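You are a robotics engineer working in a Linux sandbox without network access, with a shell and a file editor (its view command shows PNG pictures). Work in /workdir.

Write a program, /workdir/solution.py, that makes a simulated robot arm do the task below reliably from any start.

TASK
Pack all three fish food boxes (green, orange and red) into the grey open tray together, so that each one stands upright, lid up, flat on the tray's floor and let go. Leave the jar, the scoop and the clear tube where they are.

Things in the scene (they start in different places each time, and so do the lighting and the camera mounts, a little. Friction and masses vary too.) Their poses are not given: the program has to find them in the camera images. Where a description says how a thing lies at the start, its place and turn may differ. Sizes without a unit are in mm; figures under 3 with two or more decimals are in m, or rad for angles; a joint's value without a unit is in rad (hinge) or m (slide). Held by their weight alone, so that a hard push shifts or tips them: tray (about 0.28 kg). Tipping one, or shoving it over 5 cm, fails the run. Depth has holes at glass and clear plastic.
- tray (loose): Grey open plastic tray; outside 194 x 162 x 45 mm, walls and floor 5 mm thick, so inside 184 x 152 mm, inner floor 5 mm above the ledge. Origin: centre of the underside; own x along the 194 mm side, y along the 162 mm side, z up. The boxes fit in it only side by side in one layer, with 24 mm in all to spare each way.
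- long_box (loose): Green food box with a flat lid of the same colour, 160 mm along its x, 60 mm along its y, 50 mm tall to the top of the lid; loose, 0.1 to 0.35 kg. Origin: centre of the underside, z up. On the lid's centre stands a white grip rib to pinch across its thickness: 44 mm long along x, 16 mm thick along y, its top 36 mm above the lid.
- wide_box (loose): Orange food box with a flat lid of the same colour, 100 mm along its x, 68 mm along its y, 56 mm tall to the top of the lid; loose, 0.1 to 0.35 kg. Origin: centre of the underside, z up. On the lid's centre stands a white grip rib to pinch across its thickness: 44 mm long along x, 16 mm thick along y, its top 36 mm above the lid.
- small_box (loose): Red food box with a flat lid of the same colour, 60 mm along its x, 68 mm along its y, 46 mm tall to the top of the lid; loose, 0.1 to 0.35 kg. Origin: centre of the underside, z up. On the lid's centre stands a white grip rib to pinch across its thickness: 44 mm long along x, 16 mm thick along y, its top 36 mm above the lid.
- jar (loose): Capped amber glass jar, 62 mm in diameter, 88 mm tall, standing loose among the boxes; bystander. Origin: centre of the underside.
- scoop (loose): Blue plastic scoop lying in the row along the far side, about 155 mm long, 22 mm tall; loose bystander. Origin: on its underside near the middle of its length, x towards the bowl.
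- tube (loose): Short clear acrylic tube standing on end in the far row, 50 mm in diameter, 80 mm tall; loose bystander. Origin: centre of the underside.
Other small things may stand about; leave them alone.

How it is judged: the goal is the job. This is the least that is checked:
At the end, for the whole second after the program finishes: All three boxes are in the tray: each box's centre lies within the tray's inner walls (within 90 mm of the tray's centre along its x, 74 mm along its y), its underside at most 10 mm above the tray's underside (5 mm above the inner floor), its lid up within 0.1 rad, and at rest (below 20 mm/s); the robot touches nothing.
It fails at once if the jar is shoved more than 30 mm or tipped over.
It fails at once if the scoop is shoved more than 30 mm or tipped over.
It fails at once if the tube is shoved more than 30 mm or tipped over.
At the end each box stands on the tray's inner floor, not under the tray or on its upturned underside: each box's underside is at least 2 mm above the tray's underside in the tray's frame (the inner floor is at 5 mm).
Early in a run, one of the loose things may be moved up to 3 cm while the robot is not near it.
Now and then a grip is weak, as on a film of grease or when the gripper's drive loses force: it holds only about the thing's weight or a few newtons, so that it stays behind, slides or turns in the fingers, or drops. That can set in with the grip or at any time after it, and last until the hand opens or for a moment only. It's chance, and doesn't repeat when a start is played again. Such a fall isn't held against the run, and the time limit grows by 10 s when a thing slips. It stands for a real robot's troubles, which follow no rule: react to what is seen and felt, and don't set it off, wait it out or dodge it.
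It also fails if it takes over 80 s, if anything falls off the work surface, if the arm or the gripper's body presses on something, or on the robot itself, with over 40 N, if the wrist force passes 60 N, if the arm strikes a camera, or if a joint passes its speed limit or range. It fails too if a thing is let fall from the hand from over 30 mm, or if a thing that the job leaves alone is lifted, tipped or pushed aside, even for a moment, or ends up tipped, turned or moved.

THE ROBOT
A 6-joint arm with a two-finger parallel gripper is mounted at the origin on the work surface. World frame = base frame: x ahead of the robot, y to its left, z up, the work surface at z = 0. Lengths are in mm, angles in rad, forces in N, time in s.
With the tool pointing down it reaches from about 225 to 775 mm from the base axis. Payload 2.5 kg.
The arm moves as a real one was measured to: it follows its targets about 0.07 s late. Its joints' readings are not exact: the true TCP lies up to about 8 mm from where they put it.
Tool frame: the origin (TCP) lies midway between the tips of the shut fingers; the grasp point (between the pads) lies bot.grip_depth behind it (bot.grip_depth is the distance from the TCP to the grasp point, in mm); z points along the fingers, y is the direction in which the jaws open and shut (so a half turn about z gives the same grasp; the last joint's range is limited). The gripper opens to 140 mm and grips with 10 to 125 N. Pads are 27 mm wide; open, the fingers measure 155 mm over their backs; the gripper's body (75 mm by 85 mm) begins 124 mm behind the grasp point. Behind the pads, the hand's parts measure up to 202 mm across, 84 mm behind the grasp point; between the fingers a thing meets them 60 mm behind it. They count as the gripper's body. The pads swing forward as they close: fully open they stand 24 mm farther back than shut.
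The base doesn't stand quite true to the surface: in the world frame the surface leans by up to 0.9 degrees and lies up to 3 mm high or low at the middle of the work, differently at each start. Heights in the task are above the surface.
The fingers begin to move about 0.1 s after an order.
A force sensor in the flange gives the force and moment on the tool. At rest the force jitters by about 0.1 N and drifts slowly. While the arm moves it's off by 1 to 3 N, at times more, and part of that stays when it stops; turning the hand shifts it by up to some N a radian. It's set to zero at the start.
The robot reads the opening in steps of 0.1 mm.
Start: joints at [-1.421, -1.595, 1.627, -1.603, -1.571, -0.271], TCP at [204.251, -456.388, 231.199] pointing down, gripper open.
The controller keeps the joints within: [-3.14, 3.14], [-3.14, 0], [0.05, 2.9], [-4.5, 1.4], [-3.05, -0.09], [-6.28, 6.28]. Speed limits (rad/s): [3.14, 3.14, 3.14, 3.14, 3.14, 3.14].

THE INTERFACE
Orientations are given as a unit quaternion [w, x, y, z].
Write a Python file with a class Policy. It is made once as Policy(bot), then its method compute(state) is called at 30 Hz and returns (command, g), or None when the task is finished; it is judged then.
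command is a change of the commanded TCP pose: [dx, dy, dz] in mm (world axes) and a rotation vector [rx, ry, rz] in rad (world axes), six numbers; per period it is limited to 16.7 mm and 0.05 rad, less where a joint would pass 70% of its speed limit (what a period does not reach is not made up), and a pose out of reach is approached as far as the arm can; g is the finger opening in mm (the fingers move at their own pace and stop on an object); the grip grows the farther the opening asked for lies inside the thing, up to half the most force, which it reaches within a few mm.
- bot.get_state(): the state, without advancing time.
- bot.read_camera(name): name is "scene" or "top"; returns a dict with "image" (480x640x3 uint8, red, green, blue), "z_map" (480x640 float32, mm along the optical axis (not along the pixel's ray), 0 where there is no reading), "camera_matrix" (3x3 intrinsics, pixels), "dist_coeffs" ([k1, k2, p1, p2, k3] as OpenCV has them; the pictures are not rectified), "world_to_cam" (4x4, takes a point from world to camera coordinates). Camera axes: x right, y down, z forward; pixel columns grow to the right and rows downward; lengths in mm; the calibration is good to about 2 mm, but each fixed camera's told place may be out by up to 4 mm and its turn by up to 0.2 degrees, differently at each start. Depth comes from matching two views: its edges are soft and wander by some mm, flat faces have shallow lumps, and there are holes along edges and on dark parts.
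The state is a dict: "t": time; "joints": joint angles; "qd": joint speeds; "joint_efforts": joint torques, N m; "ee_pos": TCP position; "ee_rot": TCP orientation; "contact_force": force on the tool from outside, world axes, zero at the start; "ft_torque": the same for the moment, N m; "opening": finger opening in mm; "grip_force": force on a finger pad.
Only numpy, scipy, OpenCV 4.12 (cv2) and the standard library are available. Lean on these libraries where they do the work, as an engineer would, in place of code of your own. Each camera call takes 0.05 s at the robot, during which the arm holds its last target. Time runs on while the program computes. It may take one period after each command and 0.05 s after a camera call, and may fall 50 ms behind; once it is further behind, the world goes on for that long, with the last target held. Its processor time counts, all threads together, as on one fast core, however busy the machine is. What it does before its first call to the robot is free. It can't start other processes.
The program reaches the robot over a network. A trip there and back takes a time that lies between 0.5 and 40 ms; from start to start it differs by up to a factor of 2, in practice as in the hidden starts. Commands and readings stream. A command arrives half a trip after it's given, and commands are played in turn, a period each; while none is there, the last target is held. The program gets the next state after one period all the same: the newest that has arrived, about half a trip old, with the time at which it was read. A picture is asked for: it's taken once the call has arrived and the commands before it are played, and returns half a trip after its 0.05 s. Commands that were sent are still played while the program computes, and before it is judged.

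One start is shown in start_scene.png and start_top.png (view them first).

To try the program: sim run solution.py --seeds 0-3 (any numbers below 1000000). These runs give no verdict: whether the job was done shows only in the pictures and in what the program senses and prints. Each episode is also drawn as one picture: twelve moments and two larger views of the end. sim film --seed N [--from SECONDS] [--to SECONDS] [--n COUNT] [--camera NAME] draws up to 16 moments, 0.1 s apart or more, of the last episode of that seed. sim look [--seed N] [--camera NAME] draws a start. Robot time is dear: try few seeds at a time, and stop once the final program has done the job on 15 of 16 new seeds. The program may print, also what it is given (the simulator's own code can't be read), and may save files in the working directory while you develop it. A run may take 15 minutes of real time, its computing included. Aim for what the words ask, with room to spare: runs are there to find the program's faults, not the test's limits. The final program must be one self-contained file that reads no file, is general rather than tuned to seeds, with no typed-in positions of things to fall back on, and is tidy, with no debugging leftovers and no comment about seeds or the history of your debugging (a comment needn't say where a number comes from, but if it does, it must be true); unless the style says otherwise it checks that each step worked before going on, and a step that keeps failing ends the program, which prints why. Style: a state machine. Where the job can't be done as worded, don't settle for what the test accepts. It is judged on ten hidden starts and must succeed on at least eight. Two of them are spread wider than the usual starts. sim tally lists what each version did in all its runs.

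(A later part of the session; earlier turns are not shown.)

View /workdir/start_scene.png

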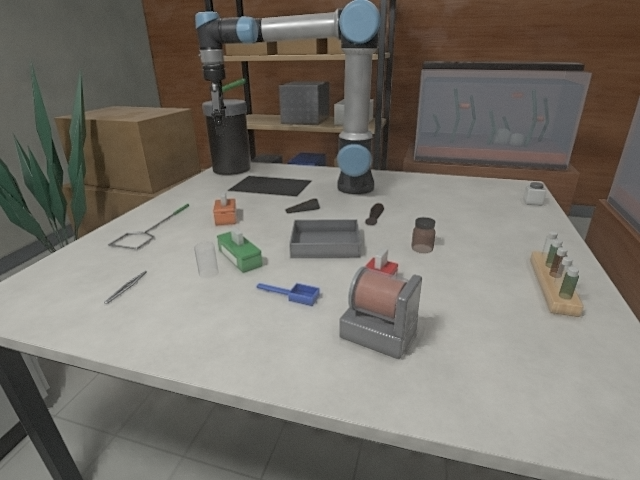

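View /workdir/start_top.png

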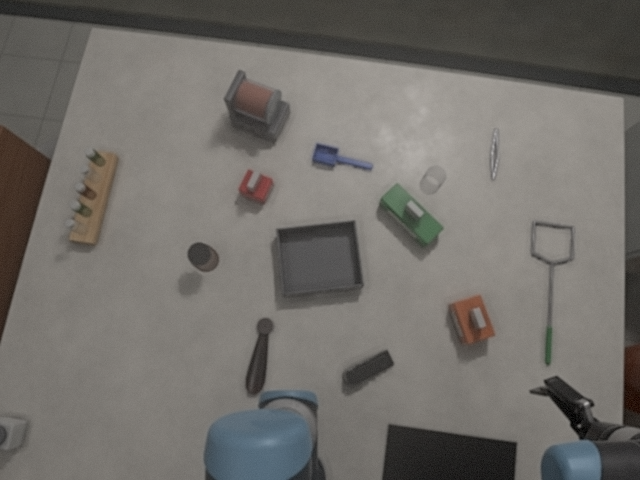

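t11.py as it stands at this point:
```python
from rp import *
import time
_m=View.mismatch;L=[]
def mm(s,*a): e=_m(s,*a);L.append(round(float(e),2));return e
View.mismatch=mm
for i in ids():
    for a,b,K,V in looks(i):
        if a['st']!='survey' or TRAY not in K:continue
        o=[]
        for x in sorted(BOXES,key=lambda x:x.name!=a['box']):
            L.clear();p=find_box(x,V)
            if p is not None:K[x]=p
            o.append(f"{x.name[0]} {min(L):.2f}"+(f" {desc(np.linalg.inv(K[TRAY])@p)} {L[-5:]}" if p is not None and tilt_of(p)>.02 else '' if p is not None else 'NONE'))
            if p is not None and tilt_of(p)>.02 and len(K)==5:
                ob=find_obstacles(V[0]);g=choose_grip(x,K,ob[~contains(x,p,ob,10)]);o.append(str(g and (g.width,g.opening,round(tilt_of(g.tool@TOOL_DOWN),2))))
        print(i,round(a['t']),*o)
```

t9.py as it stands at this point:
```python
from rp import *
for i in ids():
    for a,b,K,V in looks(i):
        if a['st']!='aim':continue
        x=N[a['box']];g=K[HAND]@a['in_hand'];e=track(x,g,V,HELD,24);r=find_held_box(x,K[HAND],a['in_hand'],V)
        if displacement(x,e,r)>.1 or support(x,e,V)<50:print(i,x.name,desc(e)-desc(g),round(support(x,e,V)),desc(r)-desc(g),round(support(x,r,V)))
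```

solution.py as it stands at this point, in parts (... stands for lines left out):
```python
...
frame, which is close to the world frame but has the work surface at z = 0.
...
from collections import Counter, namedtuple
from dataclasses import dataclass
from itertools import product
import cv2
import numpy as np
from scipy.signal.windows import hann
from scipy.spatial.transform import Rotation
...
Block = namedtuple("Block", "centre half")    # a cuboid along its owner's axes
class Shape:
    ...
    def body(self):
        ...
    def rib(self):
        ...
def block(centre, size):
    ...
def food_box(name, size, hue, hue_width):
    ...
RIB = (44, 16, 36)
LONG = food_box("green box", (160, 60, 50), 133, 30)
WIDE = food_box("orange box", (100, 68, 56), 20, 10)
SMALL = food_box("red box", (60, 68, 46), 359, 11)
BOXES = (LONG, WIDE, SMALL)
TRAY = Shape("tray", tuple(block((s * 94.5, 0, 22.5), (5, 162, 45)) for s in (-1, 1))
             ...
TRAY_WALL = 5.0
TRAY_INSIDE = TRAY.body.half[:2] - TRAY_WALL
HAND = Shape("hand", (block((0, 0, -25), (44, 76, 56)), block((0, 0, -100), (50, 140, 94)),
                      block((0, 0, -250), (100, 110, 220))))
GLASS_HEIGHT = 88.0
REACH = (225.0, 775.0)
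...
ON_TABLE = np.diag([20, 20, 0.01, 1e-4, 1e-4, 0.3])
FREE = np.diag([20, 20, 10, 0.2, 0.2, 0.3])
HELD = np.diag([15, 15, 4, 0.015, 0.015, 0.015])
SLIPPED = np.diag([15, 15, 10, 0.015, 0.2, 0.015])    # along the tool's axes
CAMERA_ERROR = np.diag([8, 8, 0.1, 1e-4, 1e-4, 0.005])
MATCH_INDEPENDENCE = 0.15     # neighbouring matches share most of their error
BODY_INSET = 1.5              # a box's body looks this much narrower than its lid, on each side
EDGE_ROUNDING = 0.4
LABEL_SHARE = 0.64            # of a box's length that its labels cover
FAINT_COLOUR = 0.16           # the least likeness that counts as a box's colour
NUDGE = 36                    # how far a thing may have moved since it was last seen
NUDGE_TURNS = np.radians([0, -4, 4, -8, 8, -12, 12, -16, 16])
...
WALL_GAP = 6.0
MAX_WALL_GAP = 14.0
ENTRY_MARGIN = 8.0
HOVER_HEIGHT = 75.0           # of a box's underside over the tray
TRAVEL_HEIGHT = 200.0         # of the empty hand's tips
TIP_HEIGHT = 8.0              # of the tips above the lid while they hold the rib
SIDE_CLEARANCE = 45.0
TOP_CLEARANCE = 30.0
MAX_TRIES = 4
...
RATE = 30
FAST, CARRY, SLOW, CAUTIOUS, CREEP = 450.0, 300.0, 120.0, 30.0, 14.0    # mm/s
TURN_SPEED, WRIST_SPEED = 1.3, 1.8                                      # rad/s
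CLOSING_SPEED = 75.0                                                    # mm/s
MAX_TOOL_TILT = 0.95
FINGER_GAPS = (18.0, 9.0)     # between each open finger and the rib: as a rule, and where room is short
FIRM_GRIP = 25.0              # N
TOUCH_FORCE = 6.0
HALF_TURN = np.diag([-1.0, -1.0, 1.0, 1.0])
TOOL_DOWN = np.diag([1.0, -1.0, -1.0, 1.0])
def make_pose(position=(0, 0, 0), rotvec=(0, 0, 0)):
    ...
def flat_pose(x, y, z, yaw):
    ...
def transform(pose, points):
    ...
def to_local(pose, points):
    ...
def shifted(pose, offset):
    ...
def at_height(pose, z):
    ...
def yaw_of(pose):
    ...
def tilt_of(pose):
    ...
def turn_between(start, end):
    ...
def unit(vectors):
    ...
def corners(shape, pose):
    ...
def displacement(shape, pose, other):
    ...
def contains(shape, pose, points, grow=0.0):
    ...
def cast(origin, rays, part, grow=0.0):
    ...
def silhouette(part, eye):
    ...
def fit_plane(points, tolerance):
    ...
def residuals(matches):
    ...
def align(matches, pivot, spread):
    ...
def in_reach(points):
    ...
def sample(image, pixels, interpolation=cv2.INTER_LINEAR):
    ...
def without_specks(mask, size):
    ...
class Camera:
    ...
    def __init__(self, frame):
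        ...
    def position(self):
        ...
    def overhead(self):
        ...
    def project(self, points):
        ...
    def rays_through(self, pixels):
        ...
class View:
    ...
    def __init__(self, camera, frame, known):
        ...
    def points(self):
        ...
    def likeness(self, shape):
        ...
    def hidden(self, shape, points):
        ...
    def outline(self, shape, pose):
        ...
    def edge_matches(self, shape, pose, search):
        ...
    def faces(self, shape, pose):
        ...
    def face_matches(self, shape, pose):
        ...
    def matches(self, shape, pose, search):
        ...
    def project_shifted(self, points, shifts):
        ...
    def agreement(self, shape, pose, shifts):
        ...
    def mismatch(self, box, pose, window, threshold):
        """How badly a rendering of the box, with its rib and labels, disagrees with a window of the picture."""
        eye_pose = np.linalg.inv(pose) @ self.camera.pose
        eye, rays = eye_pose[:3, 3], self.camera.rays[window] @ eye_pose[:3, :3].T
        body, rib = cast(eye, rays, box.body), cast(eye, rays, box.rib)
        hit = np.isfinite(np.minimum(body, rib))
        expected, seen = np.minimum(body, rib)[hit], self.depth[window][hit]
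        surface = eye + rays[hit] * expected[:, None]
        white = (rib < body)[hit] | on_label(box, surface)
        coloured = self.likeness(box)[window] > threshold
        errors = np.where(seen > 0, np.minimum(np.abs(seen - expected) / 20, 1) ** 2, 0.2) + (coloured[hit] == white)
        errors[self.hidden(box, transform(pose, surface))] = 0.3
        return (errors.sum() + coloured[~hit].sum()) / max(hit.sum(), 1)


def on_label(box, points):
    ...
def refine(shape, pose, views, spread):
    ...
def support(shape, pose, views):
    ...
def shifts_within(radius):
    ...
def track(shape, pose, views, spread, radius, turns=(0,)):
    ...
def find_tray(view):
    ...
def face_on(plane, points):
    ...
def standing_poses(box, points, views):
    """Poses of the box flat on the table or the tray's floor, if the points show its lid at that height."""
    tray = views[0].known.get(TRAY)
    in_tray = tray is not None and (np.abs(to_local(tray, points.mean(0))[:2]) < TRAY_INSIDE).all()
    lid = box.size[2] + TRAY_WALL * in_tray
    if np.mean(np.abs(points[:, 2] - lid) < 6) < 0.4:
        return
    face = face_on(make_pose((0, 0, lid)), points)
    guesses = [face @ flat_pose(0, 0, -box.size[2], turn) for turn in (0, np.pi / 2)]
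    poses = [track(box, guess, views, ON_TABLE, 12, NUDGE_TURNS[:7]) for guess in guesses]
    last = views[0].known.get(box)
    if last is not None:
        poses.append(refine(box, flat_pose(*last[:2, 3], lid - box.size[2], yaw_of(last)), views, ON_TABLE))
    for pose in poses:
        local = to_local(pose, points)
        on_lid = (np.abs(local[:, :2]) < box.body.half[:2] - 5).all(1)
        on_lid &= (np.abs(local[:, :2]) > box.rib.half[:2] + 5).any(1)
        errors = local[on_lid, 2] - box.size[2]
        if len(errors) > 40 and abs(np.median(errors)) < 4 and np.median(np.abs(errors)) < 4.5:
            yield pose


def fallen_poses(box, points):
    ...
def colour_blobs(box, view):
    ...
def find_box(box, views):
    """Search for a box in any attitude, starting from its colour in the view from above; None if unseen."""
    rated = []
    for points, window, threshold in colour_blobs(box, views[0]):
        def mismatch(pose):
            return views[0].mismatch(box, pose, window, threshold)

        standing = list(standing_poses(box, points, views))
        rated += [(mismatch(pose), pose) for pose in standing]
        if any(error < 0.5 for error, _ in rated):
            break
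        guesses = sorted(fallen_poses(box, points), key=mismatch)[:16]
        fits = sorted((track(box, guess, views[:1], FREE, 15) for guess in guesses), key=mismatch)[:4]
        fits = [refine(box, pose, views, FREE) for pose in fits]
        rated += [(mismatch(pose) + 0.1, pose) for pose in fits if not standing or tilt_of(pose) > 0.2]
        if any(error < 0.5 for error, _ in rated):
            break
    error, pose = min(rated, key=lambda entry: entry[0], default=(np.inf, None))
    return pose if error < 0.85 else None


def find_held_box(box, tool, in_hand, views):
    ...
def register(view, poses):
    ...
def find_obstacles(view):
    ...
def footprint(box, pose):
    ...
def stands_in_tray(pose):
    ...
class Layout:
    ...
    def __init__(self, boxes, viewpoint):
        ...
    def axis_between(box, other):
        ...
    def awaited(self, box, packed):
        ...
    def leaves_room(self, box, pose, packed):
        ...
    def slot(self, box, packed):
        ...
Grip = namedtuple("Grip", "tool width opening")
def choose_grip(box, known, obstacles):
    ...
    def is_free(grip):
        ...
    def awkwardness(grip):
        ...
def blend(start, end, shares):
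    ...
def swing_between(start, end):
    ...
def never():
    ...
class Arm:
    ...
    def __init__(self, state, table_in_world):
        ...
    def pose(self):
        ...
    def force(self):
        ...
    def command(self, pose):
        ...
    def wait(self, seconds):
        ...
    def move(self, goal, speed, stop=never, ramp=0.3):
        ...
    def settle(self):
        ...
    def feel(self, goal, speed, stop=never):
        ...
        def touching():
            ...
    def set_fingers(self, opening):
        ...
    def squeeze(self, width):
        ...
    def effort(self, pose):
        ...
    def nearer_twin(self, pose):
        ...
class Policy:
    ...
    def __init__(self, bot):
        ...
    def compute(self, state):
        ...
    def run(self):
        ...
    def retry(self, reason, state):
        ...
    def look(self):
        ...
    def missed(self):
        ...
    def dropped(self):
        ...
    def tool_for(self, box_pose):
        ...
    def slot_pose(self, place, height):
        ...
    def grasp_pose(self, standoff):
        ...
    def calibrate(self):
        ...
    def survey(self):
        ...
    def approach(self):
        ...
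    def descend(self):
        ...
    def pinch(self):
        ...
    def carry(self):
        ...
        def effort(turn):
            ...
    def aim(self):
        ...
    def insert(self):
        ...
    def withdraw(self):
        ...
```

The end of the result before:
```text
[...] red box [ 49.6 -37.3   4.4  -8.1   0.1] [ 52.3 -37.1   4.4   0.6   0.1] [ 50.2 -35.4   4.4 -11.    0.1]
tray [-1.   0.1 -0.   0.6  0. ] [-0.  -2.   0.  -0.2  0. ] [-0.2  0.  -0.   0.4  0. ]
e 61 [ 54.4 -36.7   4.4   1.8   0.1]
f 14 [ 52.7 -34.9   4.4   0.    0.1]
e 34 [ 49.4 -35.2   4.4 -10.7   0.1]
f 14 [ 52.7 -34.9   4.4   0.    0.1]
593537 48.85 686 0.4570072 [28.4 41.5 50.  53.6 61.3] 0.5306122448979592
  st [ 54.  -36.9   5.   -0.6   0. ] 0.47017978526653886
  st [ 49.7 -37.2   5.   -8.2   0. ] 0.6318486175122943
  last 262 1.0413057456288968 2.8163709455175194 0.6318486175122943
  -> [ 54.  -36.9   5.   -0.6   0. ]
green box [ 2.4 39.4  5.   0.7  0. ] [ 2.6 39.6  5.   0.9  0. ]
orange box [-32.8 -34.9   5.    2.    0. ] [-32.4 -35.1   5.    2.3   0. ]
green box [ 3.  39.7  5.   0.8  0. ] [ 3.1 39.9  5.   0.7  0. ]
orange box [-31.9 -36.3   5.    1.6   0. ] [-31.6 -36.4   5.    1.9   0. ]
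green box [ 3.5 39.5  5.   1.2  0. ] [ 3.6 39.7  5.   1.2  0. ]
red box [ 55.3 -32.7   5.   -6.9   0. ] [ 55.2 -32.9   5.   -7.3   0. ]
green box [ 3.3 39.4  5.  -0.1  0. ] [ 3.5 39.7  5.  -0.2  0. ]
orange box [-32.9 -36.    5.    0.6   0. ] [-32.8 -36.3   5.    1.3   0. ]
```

```bash
cd /workdir; rm -r alt alt.py old.py; python3 - <<'E'
s=open('solution.py').read()
def rep(a,b):
    global s
    assert s.count(a)==1,a
    s=s.replace(a,b)
rep('''        return (errors.sum() + coloured[~hit].sum()) / max(hit.sum(), 1)''','''        beyond = cv2.dilate(hit.astype(np.uint8), np.ones((5, 5))) == 0
        return (errors.sum() + coloured[beyond].sum()) / max(hit.sum(), 1)''')
rep("< 6) < 0.4:","< 6) < 0.3:")
rep('''        poses.append(refine(box, flat_pose(*last[:2, 3], lid - box.size[2], yaw_of(last)), views, ON_TABLE))
''','''        last = flat_pose(*last[:2, 3], lid - box.size[2], yaw_of(last))
        poses += [refine(box, last, views, ON_TABLE), refine(box, last, views[:1], ON_TABLE)]
''')
rep('''        if any(error < 0.5 for error, _ in rated):
            break
        guesses''','''        if any(error < 0.65 for error, _ in rated):
            break
        guesses''')
open('solution.py','w').write(s)
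E
cat solution.py devtail.py > dev.py; sim run dev.py --seeds 110-113; python3 t11.py; python3 t9.py; python3 t12.py | tail -11
```

```text
seed 110: ran (54.25 s, 3.05 s of it while the program computed)
  peaks (forces smoothed over 0.04 s; joint_speed as a share of its limit): {'wrist_N': 11.29, 'joint_speed': 0.58}
  printed:
    id 663523
    0.5 survey T[588.  112.1  -0.  -89.7   0. ] g[-479.9   52.7    0.   -62.8    0. ] o[-347.1   10.5    0.   -71.4    0. ] r[238.8  46.5   0.  -15.4   0. ]
    11.2 aim corr [  -9.5    9.1   -1.7 -178.9   -0.7] tray [-0.1 -0.  -0.1]
    14.6 insert at [-0.1 39.7  3.4  0.   0. ]
    17.8 survey T[588.1 112.2  -0.  -89.8   0. ] g[-3.3 39.6  5.  -0.6  0. ] o[-368.3   22.8    0.   -71.7    0. ] r[238.2  47.2   0.  -14.5   0. ]
    27.9 aim corr [  -8.5   12.    -2.2 -179.4   -0.2] tray [ 0.1 -1.2  0.3]
    31.3 insert at [-35.9 -33.9   3.1   0.    0.1]
    34.6 survey T[588.  111.2  -0.  -89.8   0. ] g[-2.3 39.6  5.  -0.4  0. ] o[-39.7 -33.1   5.   -0.6   0. ] r[238.8  47.5   0.  -14.5   0. ]
    45.4 aim corr [  -8.5    6.4   -2.1 -179.2   -0.1] tray [-0.2 -0.6  0.3]
    48.9 insert at [ 51.4 -33.7   2.6   0.    0. ]
    All three boxes stand in the tray.
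    52.4 survey T[587.6 110.8  -0.  -89.6   0. ] g[-1.6 39.6  5.  -1.1  0. ] o[-38.7 -33.3   5.   -1.2   0. ] r[ 47.  -32.5   5.   -1.1   0. ]
seed 111: ran (53.17 s, 2.56 s of it while the program computed)
  peaks (forces smoothed over 0.04 s; joint_speed as a share of its limit): {'wrist_N': 12.87, 'joint_speed': 0.51}
  printed:
    id 783727
    0.5 survey T[558.6 -27.7  -0.  -84.6   0. ] g[384.7 -59.3   0.   59.    0. ] o[378.5 121.6   0.   68.2   0. ] r[-196.2   -9.     0.   -41.9    0. ]
    11.4 aim corr [-1.1 -2.  -0.5  0.6 -0.5] tray [-0.8 -0.3  0.3]
    14.9 insert at [-0.1 39.6  2.6 -0.   0.1]
    17.7 survey T[557.9 -27.9  -0.  -84.5   0. ] g[-0.2 40.2  5.   0.1  0. ] o[378.8 120.9   0.   68.3   0. ] r[-206.   -34.4    0.   -42.1    0. ]
    Trying again: the grip on the orange box is weak.
    24.9 pinch open 52.0 gf 0 F [-1.   1.3  0.5]
    29.7 aim corr [-2.6 -1.5 -2.   1.  -0.3] tray [0.8 0.2 0. ]
    33.2 insert at [ 35.9 -33.1   2.8  -0.    0. ]
    36.3 survey T[558.5 -27.9  -0.  -84.4   0. ] g[-0.2 41.4  5.   0.4  0. ] o[ 36.6 -34.5   5.   -0.9   0. ] r[-205.9  -33.5    0.   -42.8    0. ]
    45.0 aim corr [-1.1 -0.7 -1.3  0.7 -0.4] tray [-0.2  0.2  0.3]
    48.4 insert at [-53.  -32.9   3.5   0.    0.1]
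    All three boxes stand in the tray.
    51.3 survey T[558.3 -27.9  -0.  -84.2   0. ] g[ 0.2 41.2  5.   0.   0. ] o[ 36.1 -34.8   5.   -0.9   0. ] r[-52.1 -33.    5.   -0.2   0. ]
seed 112: ran (50.83 s, 2.73 s of it while the program computed)
  peaks (forces smoothed over 0.04 s; joint_speed as a share of its limit): {'wrist_N': 13.72, 'joint_speed': 0.56}
  printed:
    id 741004
    0.5 survey T[501.9  37.4  -0.   73.5   0. ] g[304.6   7.3  -0.   -3.5   0. ] o[-241.5 -104.     0.    58.7    0. ] r[-341.7  -46.5    0.    -7.7    0. ]
    10.9 aim corr [-1.4  2.4 -0.7  0.9 -0.5] tray [-0.2  0.  -0. ]
    14.4 insert at [ 0.1 39.6  2.6 -0.   0.1]
    17.3 survey T[501.6  37.4  -0.   73.4   0. ] g[ 1.9 37.3  5.   0.1  0. ] o[-241.3 -104.6    0.    58.8    0. ] r[-328.3  -73.     0.    -8.4    0. ]
    25.5 carry open 14.5 gf 38 F [ 0.5 -0.3 -1.7]
    26.3 aim corr [-3.5  0.9 -1.8 -0.2 -0.1] tray [ 0.1 -0.2 -0.1]
    30.2 insert at [ 36.1 -34.7  -3.7   0.    0. ]
    33.3 survey T[501.4  37.6  -0.   73.5   0. ] g[ 2.  37.2  5.   0.3  0. ] o[ 39.3 -38.7   5.    1.2   0. ] r[-329.6  -72.4    0.    -5.1    0. ]
    42.7 aim corr [-5.2 -4.3 -2.6  0.5 -0.7] tray [-0.2 -0.3  0.1]
    46.1 insert at [-51.6 -34.9   2.3   0.    0. ]
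    All three boxes stand in the tray.
    49.0 survey T[501.5  37.4  -0.   73.4   0. ] g[ 2.  37.5  5.   0.2  0. ] o[ 39.6 -38.5   5.    1.    0. ] r[-48.2 -39.2   5.   -0.    0. ]
seed 113: ran (50.28 s, 2.53 s of it while the program computed)
  peaks (forces smoothed over 0.04 s; joint_speed as a share of its limit): {'wrist_N': 11.02, 'joint_speed': 0.37}
  printed:
    id 783527
    0.5 survey T[447.   13.6  -0.  -86.8   0. ] g[-235.7 -150.3    0.     5.2    0. ] o[ 231.4 -192.6   -0.   -18.1    0. ] r[238.3 -50.    0.   46.8   0. ]
    9.6 aim corr [ 0.2 -1.2 -0.6  0.4 -1. ] tray [-1.3  0.3  0.3]
    13.0 insert at [-0.2 39.9  3.7  0.   0. ]
    15.8 survey T[446.2  13.5  -0.  -86.6   0. ] g[ 0.9 40.2  5.   0.   0. ] o[ 230.4 -194.     0.   -18.8    0. ] r[255.4 -68.4   0.   46.1   0. ]
    26.1 aim corr [ 0.1  1.8 -0.8  0.5 -0.3] tray [-0.3 -0.1  0.3]
    29.7 insert at [-35.9 -32.9   2.7   0.    0. ]
    32.4 survey T[446.1  13.1  -0.  -86.6   0. ] g[ 1.  39.7  5.  -0.8  0. ] o[-36.1 -34.7   5.    1.    0. ] r[255.9 -68.5   0.   45.8   0. ]
    42.1 aim corr [-0.8  1.1 -0.6  0.3 -0.1] tray [0.  0.4 0.2]
    45.5 insert at [ 53.2 -33.7   3.6   0.    0. ]
    All three boxes stand in the tray.
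    48.4 survey T[445.4  12.9  -0.  -86.7   0. ] g[ 1.  39.5  5.   0.1  0. ] o[-35.2 -35.4   5.    0.8   0. ] r[ 53.6 -36.    5.    1.2   0. ]
seed 110 drawn, picture: /workdir/pics/film_39_110.png
seed 111 drawn, picture: /workdir/pics/film_39_111.png
seed 112 drawn, picture: /workdir/pics/film_39_112.png
seed 113 drawn, picture: /workdir/pics/film_39_113.png
4 run
593537 16 g 0.14 o 0.23 r 0.40
593537 32 o 0.19 g 0.17 r 0.39
593537 49 r 0.26 g 0.18 o 0.20
663523 18 g 0.20 o 0.27 r 0.30
663523 35 o 0.27 g 0.21 r 0.33
663523 52 r 0.29 g 0.20 o 0.27
741004 17 g 0.19 o 0.34 r 0.32
741004 33 o 0.20 g 0.20 r 0.33
741004 49 r 0.31 g 0.21 o 0.20
783527 16 g 0.19 o 0.26 r 0.33
783527 32 o 0.21 g 0.18 r 0.36
783527 48 r 0.33 g 0.20 o 0.19
783727 18 g 0.13 o 0.22 r 0.34
783727 36 o 0.17 g 0.17 r 0.41
783727 51 r 0.24 g 0.16 o 0.19
40 [ 0.9  2.   3.5 10. ]
20 [0.2 0.4 0.6 7.4]
15 [0.8 2.  2.9 4.2]
[0.1 0.2 0.3 0. ] [0.5 1.  0.7 0. ] [0.7 0.1 0.4 0. ] 199.85629272460938
[0.4 0.3 0.6 0. ] [0.5 0.6 0.4 0. ] [0.1 0.7 0.1 0. ] 199.5328826904297
[0.4 1.9 2.2 0. ] [0.3 0.8 0.7 0. ] [0.4 0.9 0.6 0. ] 199.37094116210938
[0.5 1.4 0.6 0. ] [0.4 0.9 1.  0. ] [0.7 0.3 0.5 0. ] 199.94338989257812
[0.2 0.5 6.5 0. ] [0.4 1.2 1.6 0. ] [0.2 0.5 0.4 0. ] 199.8316650390625
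[0.5 1.  0.6 0. ] [0.1 0.4 0.3 0. ] [0.6 0.5 0.4 0. ] 199.94509887695312
[1.3 1.2 0.6 0. ] [0.7 0.7 0.5 0. ] [0.4 1.2 0.2 0. ] 198.93356323242188
[0.9 0.5 0.7 0. ] [0.5 0.4 0.3 0. ] [0.6 0.2 0.1 0. ] 199.69090270996094
```

```bash
cd /workdir; awk 'length>120{print FILENAME": "FNR}' solution.py; grep -n -i -e DBG -e seed solution.py; md5sum solution.py; for s in 300-303 304-307 308-311 312-315; do sim run solution.py --seeds $s | grep -v -e drawn -e printed: ; done
```

```text
6ea3a7bccfa57eab09773584d4bc9cc8  solution.py
seed 300: ran (55.16 s, 2.39 s of it while the program computed)
  peaks (forces smoothed over 0.04 s; joint_speed as a share of its limit): {'wrist_N': 6.68, 'joint_speed': 0.37}
    Trying again: the grip on the green box is weak.
    Trying again: the grip on the green box is weak.
    All three boxes stand in the tray.
seed 301: ran (50.73 s, 2.54 s of it while the program computed)
  peaks (forces smoothed over 0.04 s; joint_speed as a share of its limit): {'wrist_N': 15.9, 'joint_speed': 0.47}
    All three boxes stand in the tray.
seed 302: ran (51.33 s, 2.66 s of it while the program computed)
  peaks (forces smoothed over 0.04 s; joint_speed as a share of its limit): {'wrist_N': 7.66, 'joint_speed': 0.43}
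    All three boxes stand in the tray.
seed 303: ran (51.28 s, 2.58 s of it while the program computed)
  peaks (forces smoothed over 0.04 s; joint_speed as a share of its limit): {'wrist_N': 7.64, 'joint_speed': 0.45}
    All three boxes stand in the tray.
4 run
seed 304: ran (52.14 s, 2.69 s of it while the program computed)
  peaks (forces smoothed over 0.04 s; joint_speed as a share of its limit): {'wrist_N': 11.51, 'joint_speed': 0.57}
    All three boxes stand in the tray.
seed 305: ran (53.2 s, 2.67 s of it while the program computed)
  peaks (forces smoothed over 0.04 s; joint_speed as a share of its limit): {'wrist_N': 9.77, 'joint_speed': 0.48}
    All three boxes stand in the tray.
seed 306: ran (51.15 s, 2.58 s of it while the program computed)
  peaks (forces smoothed over 0.04 s; joint_speed as a share of its limit): {'wrist_N': 11.08, 'joint_speed': 0.41}
    All three boxes stand in the tray.
seed 307: ran (53.02 s, 2.33 s of it while the program computed)
  peaks (forces smoothed over 0.04 s; joint_speed as a share of its limit): {'wrist_N': 9.43, 'joint_speed': 0.31}
    Trying again: the grip on the orange box is weak.
    All three boxes stand in the tray.
4 run
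seed 308: ran (52.74 s, 2.39 s of it while the program computed)
  peaks (forces smoothed over 0.04 s; joint_speed as a share of its limit): {'wrist_N': 9.18, 'joint_speed': 0.47}
    All three boxes stand in the tray.
seed 309: ran (51.18 s, 2.65 s of it while the program computed)
  peaks (forces smoothed over 0.04 s; joint_speed as a share of its limit): {'wrist_N': 20.8, 'joint_speed': 0.51}
    All three boxes stand in the tray.
seed 310: ran (51.96 s, 2.53 s of it while the program computed)
  peaks (forces smoothed over 0.04 s; joint_speed as a share of its limit): {'wrist_N': 9.51, 'joint_speed': 0.45}
    All three boxes stand in the tray.
seed 311: ran (51.82 s, 2.51 s of it while the program computed)
  peaks (forces smoothed over 0.04 s; joint_speed as a share of its limit): {'wrist_N': 13.06, 'joint_speed': 0.34}
    All three boxes stand in the tray.
4 run
seed 312: ran (54.49 s, 2.98 s of it while the program computed)
  peaks (forces smoothed over 0.04 s; joint_speed as a share of its limit): {'wrist_N': 8.86, 'joint_speed': 0.54}
    All three boxes stand in the tray.
seed 313: ran (51.11 s, 2.62 s of it while the program computed)
  peaks (forces smoothed over 0.04 s; joint_speed as a share of its limit): {'wrist_N': 9.85, 'joint_speed': 0.59}
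    Trying again: the grip on the green box is weak.
    All three boxes stand in the tray.
seed 314: ran (51.09 s, 2.73 s of it while the program computed)
  peaks (forces smoothed over 0.04 s; joint_speed as a share of its limit): {'wrist_N': 19.33, 'joint_speed': 0.57}
    All three boxes stand in the tray.
seed 315: ran (52.44 s, 2.52 s of it while the program computed)
  peaks (forces smoothed over 0.04 s; joint_speed as a share of its limit): {'wrist_N': 10.33, 'joint_speed': 0.39}
    All three boxes stand in the tray.
4 run
```

```bash
cd /workdir; python3 - <<'E'
import cv2,glob,numpy as np
T=[];S=[]
for s in range(300,316):
    im=cv2.imread(glob.glob(f'pics/film_*_{s}.png')[0])
    t=im[675+40:675+340,100:560].copy();cv2.putText(t,str(s),(4,20),0,.7,(0,255,255),2);T.append(t)
    a=cv2.resize(im[75:165,45:245],None,fx=2,fy=2,interpolation=cv2.INTER_CUBIC);b=im[675+150:675+330,690:1090];S.append(np.vstack([a,b]))
g=lambda L:np.vstack([np.hstack(L[i:i+4]) for i in range(0,16,4)])
cv2.imwrite('pics/end_top.png',g(T));cv2.imwrite('pics/end_scene.png',g(S))
E
sim tally | tail -40
```

View /workdir/pics/end_top.png

View /workdir/pics/end_scene.png

```text
version 1, cap.py: 8 runs, on seeds 0-7; peak wrist force 0 N, highest fall 0 mm, largest shift of a thing to be left alone 0 mm
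version 2, dev.py: 2 runs, on seeds 0-1; peak wrist force 42 N, highest fall 0 mm, largest shift of a thing to be left alone 1 mm
version 3, dev.py: 4 runs, on seeds 1-4; peak wrist force 14 N, highest fall 0 mm, largest shift of a thing to be left alone 0 mm
version 4, sa.py: 1 runs, on seeds 5; peak wrist force 21 N, highest fall 6 mm, largest shift of a thing to be left alone 0 mm
version 5, sb.py: 1 runs, on seeds 3; peak wrist force 9 N, highest fall 0 mm, largest shift of a thing to be left alone 0 mm
version 6, sc.py: 1 runs, on seeds 6; peak wrist force 25 N, highest fall 2 mm, largest shift of a thing to be left alone 0 mm
version 7, sc.py: 1 runs, on seeds 6; peak wrist force 21 N, highest fall 2 mm, largest shift of a thing to be left alone 0 mm
version 8, dev.py: 4 runs, on seeds 100-103; peak wrist force 13 N, highest fall 0 mm, largest shift of a thing to be left alone 0 mm
version 9, dev.py: 5 runs, on seeds 101,104-106,202; peak wrist force 12 N, highest fall 0 mm, largest shift of a thing to be left alone 0 mm
version 10, solution.py: 8 runs, on seeds 200-207; peak wrist force 14 N, highest fall 0 mm, largest shift of a thing to be left alone 0 mm
version 11, dev.py: 4 runs, on seeds 110-113; peak wrist force 14 N, highest fall 0 mm, largest shift of a thing to be left alone 0 mm
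version 12, solution.py as it stands: 16 runs, on seeds 300-315; peak wrist force 21 N, highest fall 0 mm, largest shift of a thing to be left alone 0 mm
```

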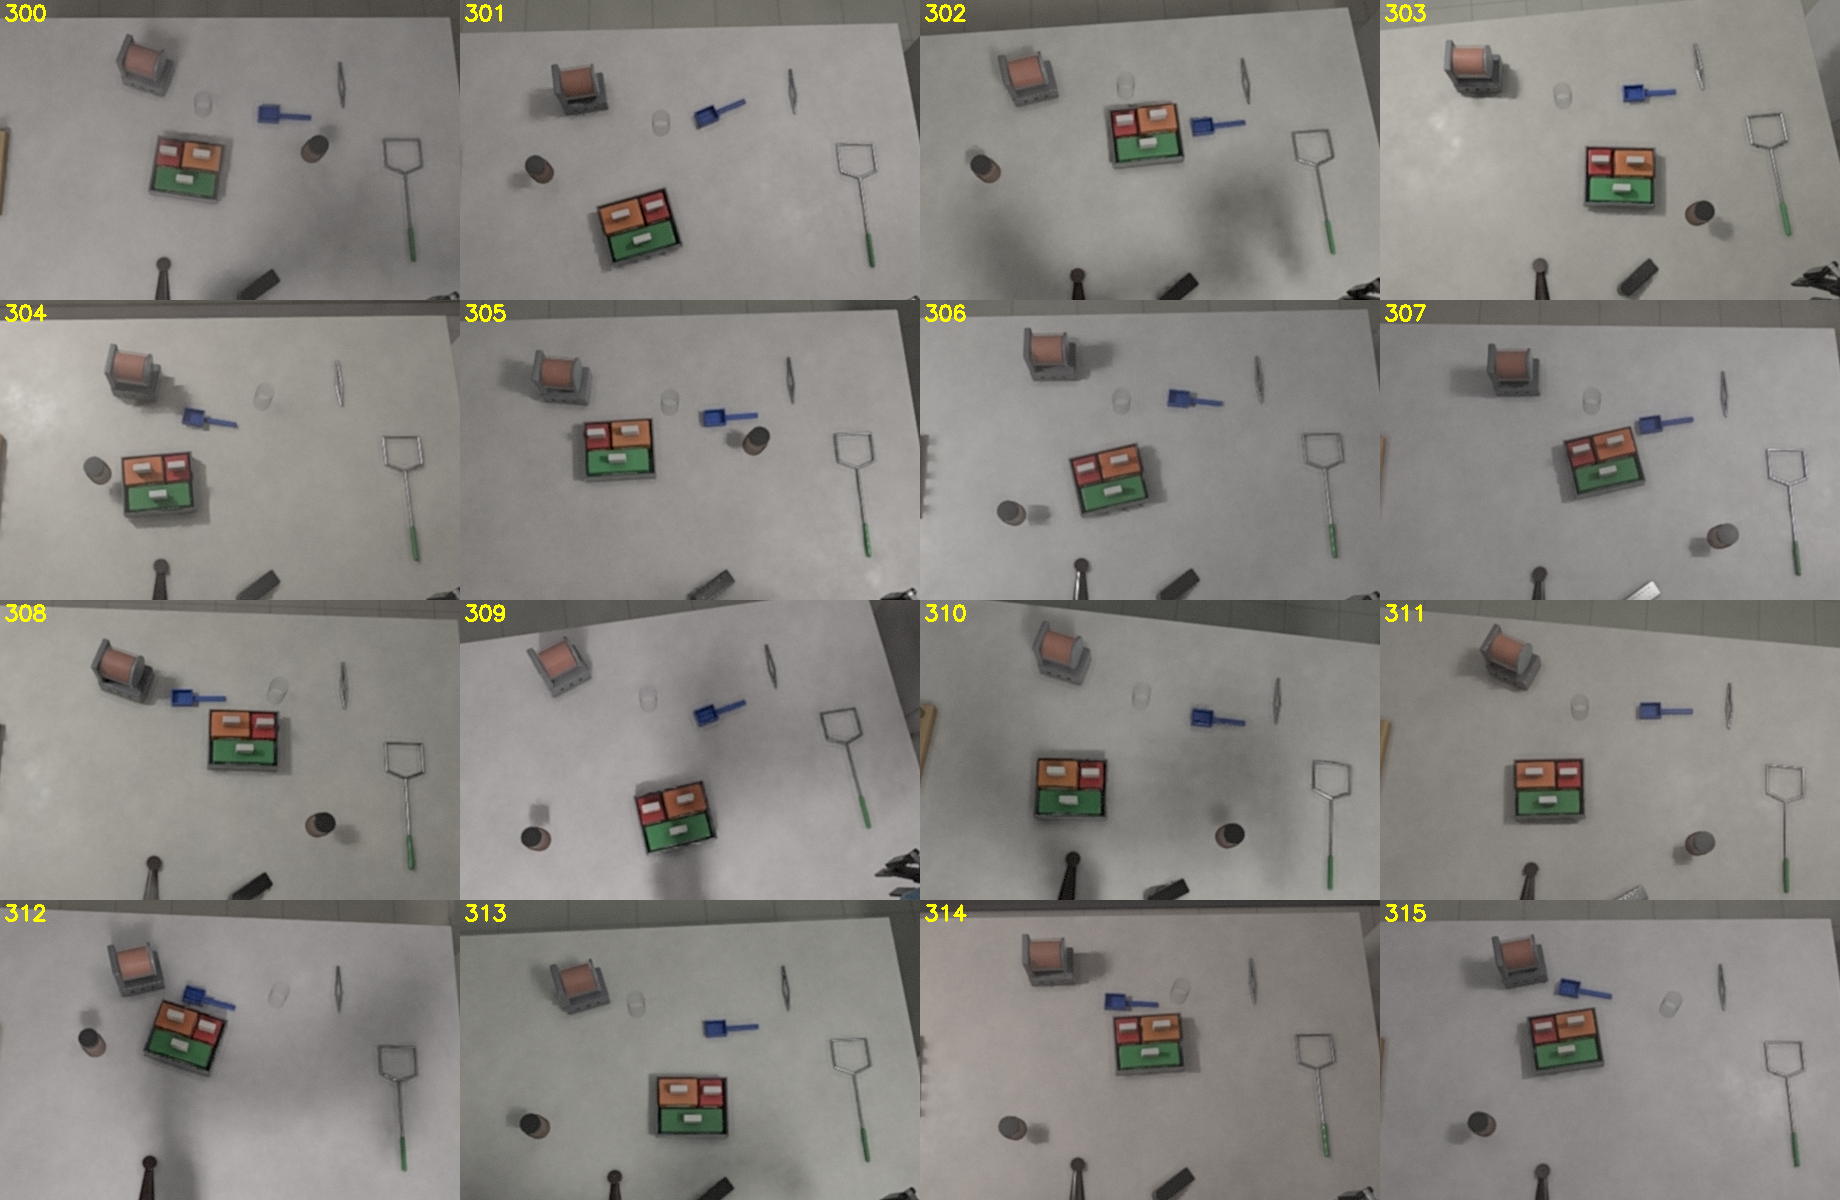

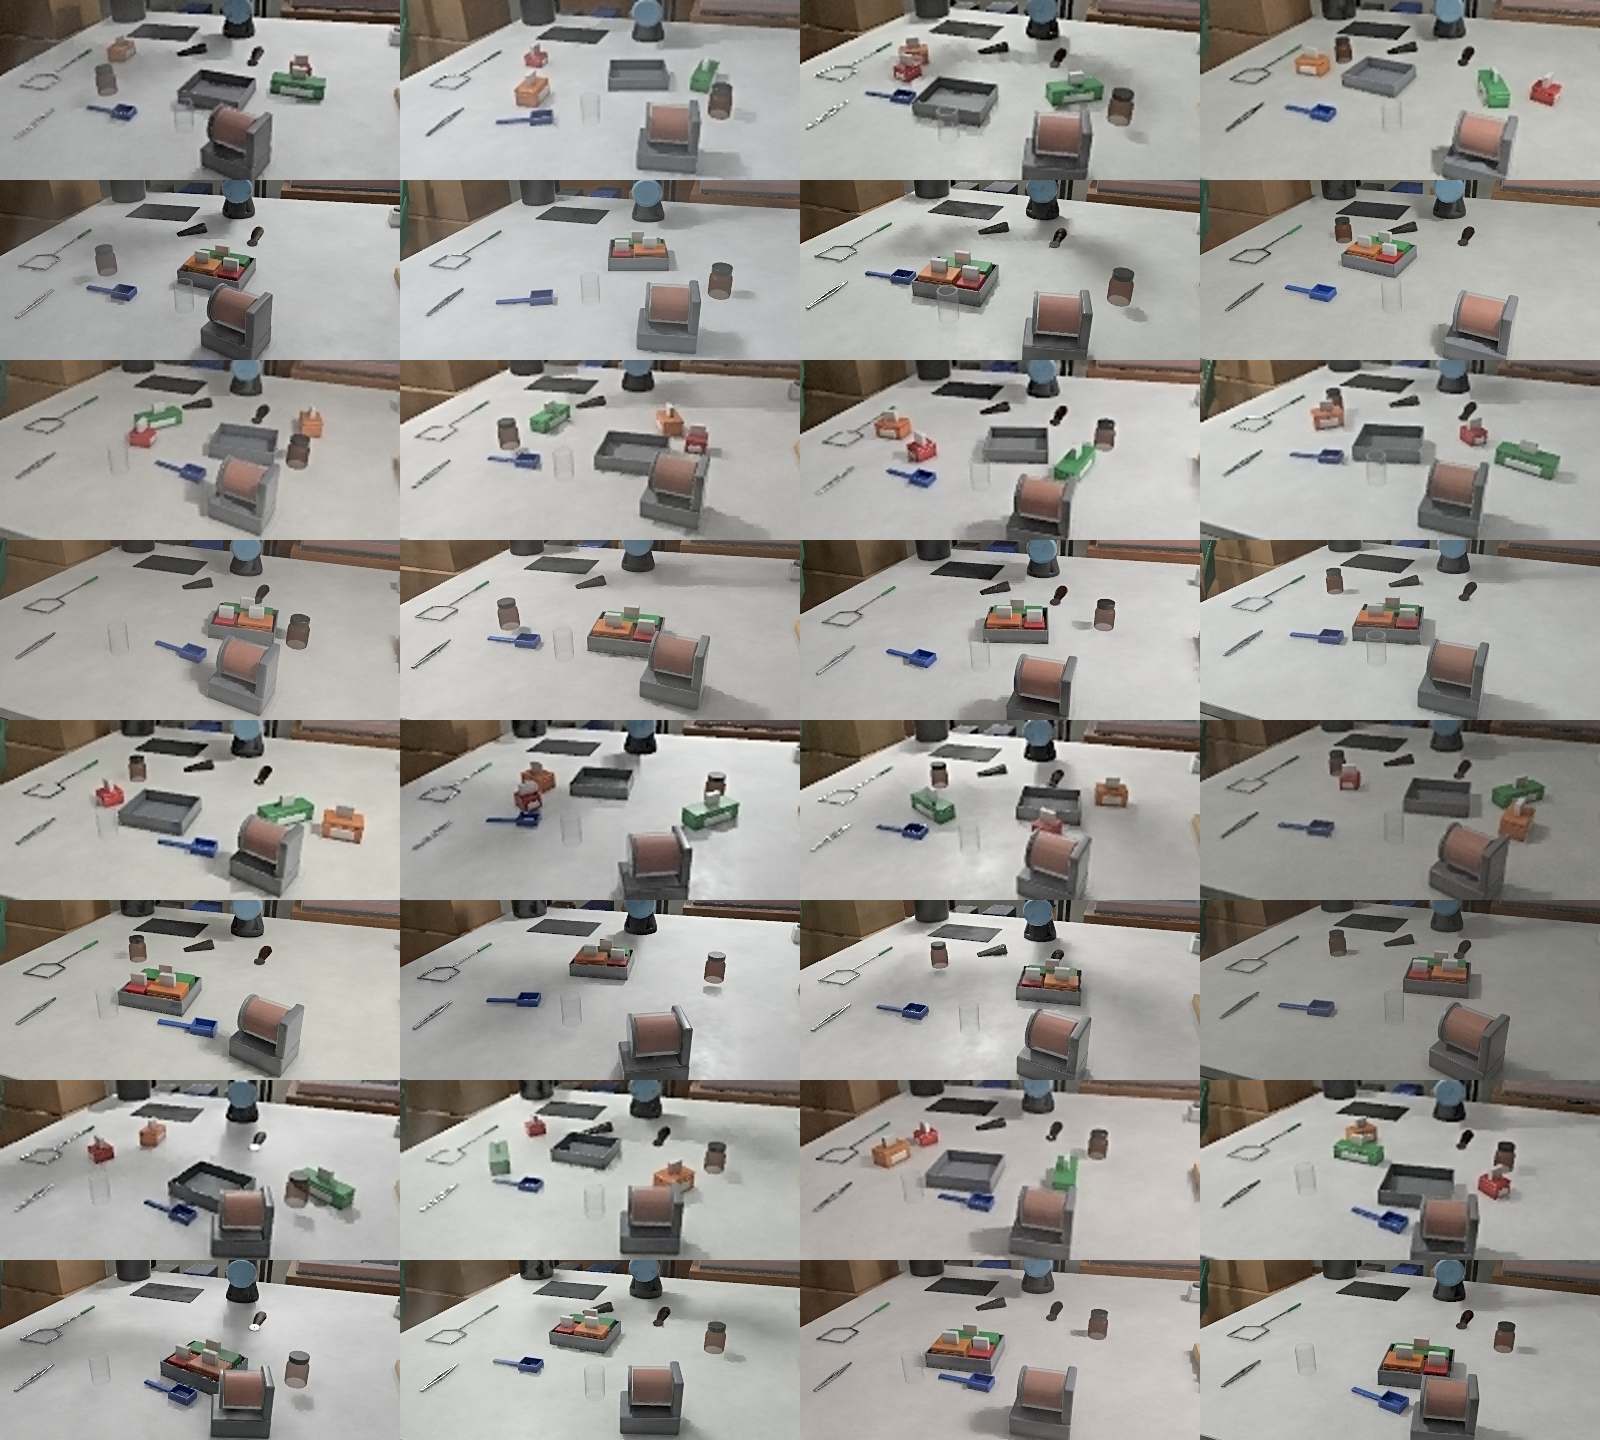

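```bash
cd /workdir; mkdir -p scratch; for f in *.py *.txt; do [ $f != solution.py ] && mv $f scratch/; done; rm -rf data __pycache__; ls; md5sum solution.py
```

```text
pics
scratch
solution.py
start_scene.png
start_top.png
6ea3a7bccfa57eab09773584d4bc9cc8  solution.py
```

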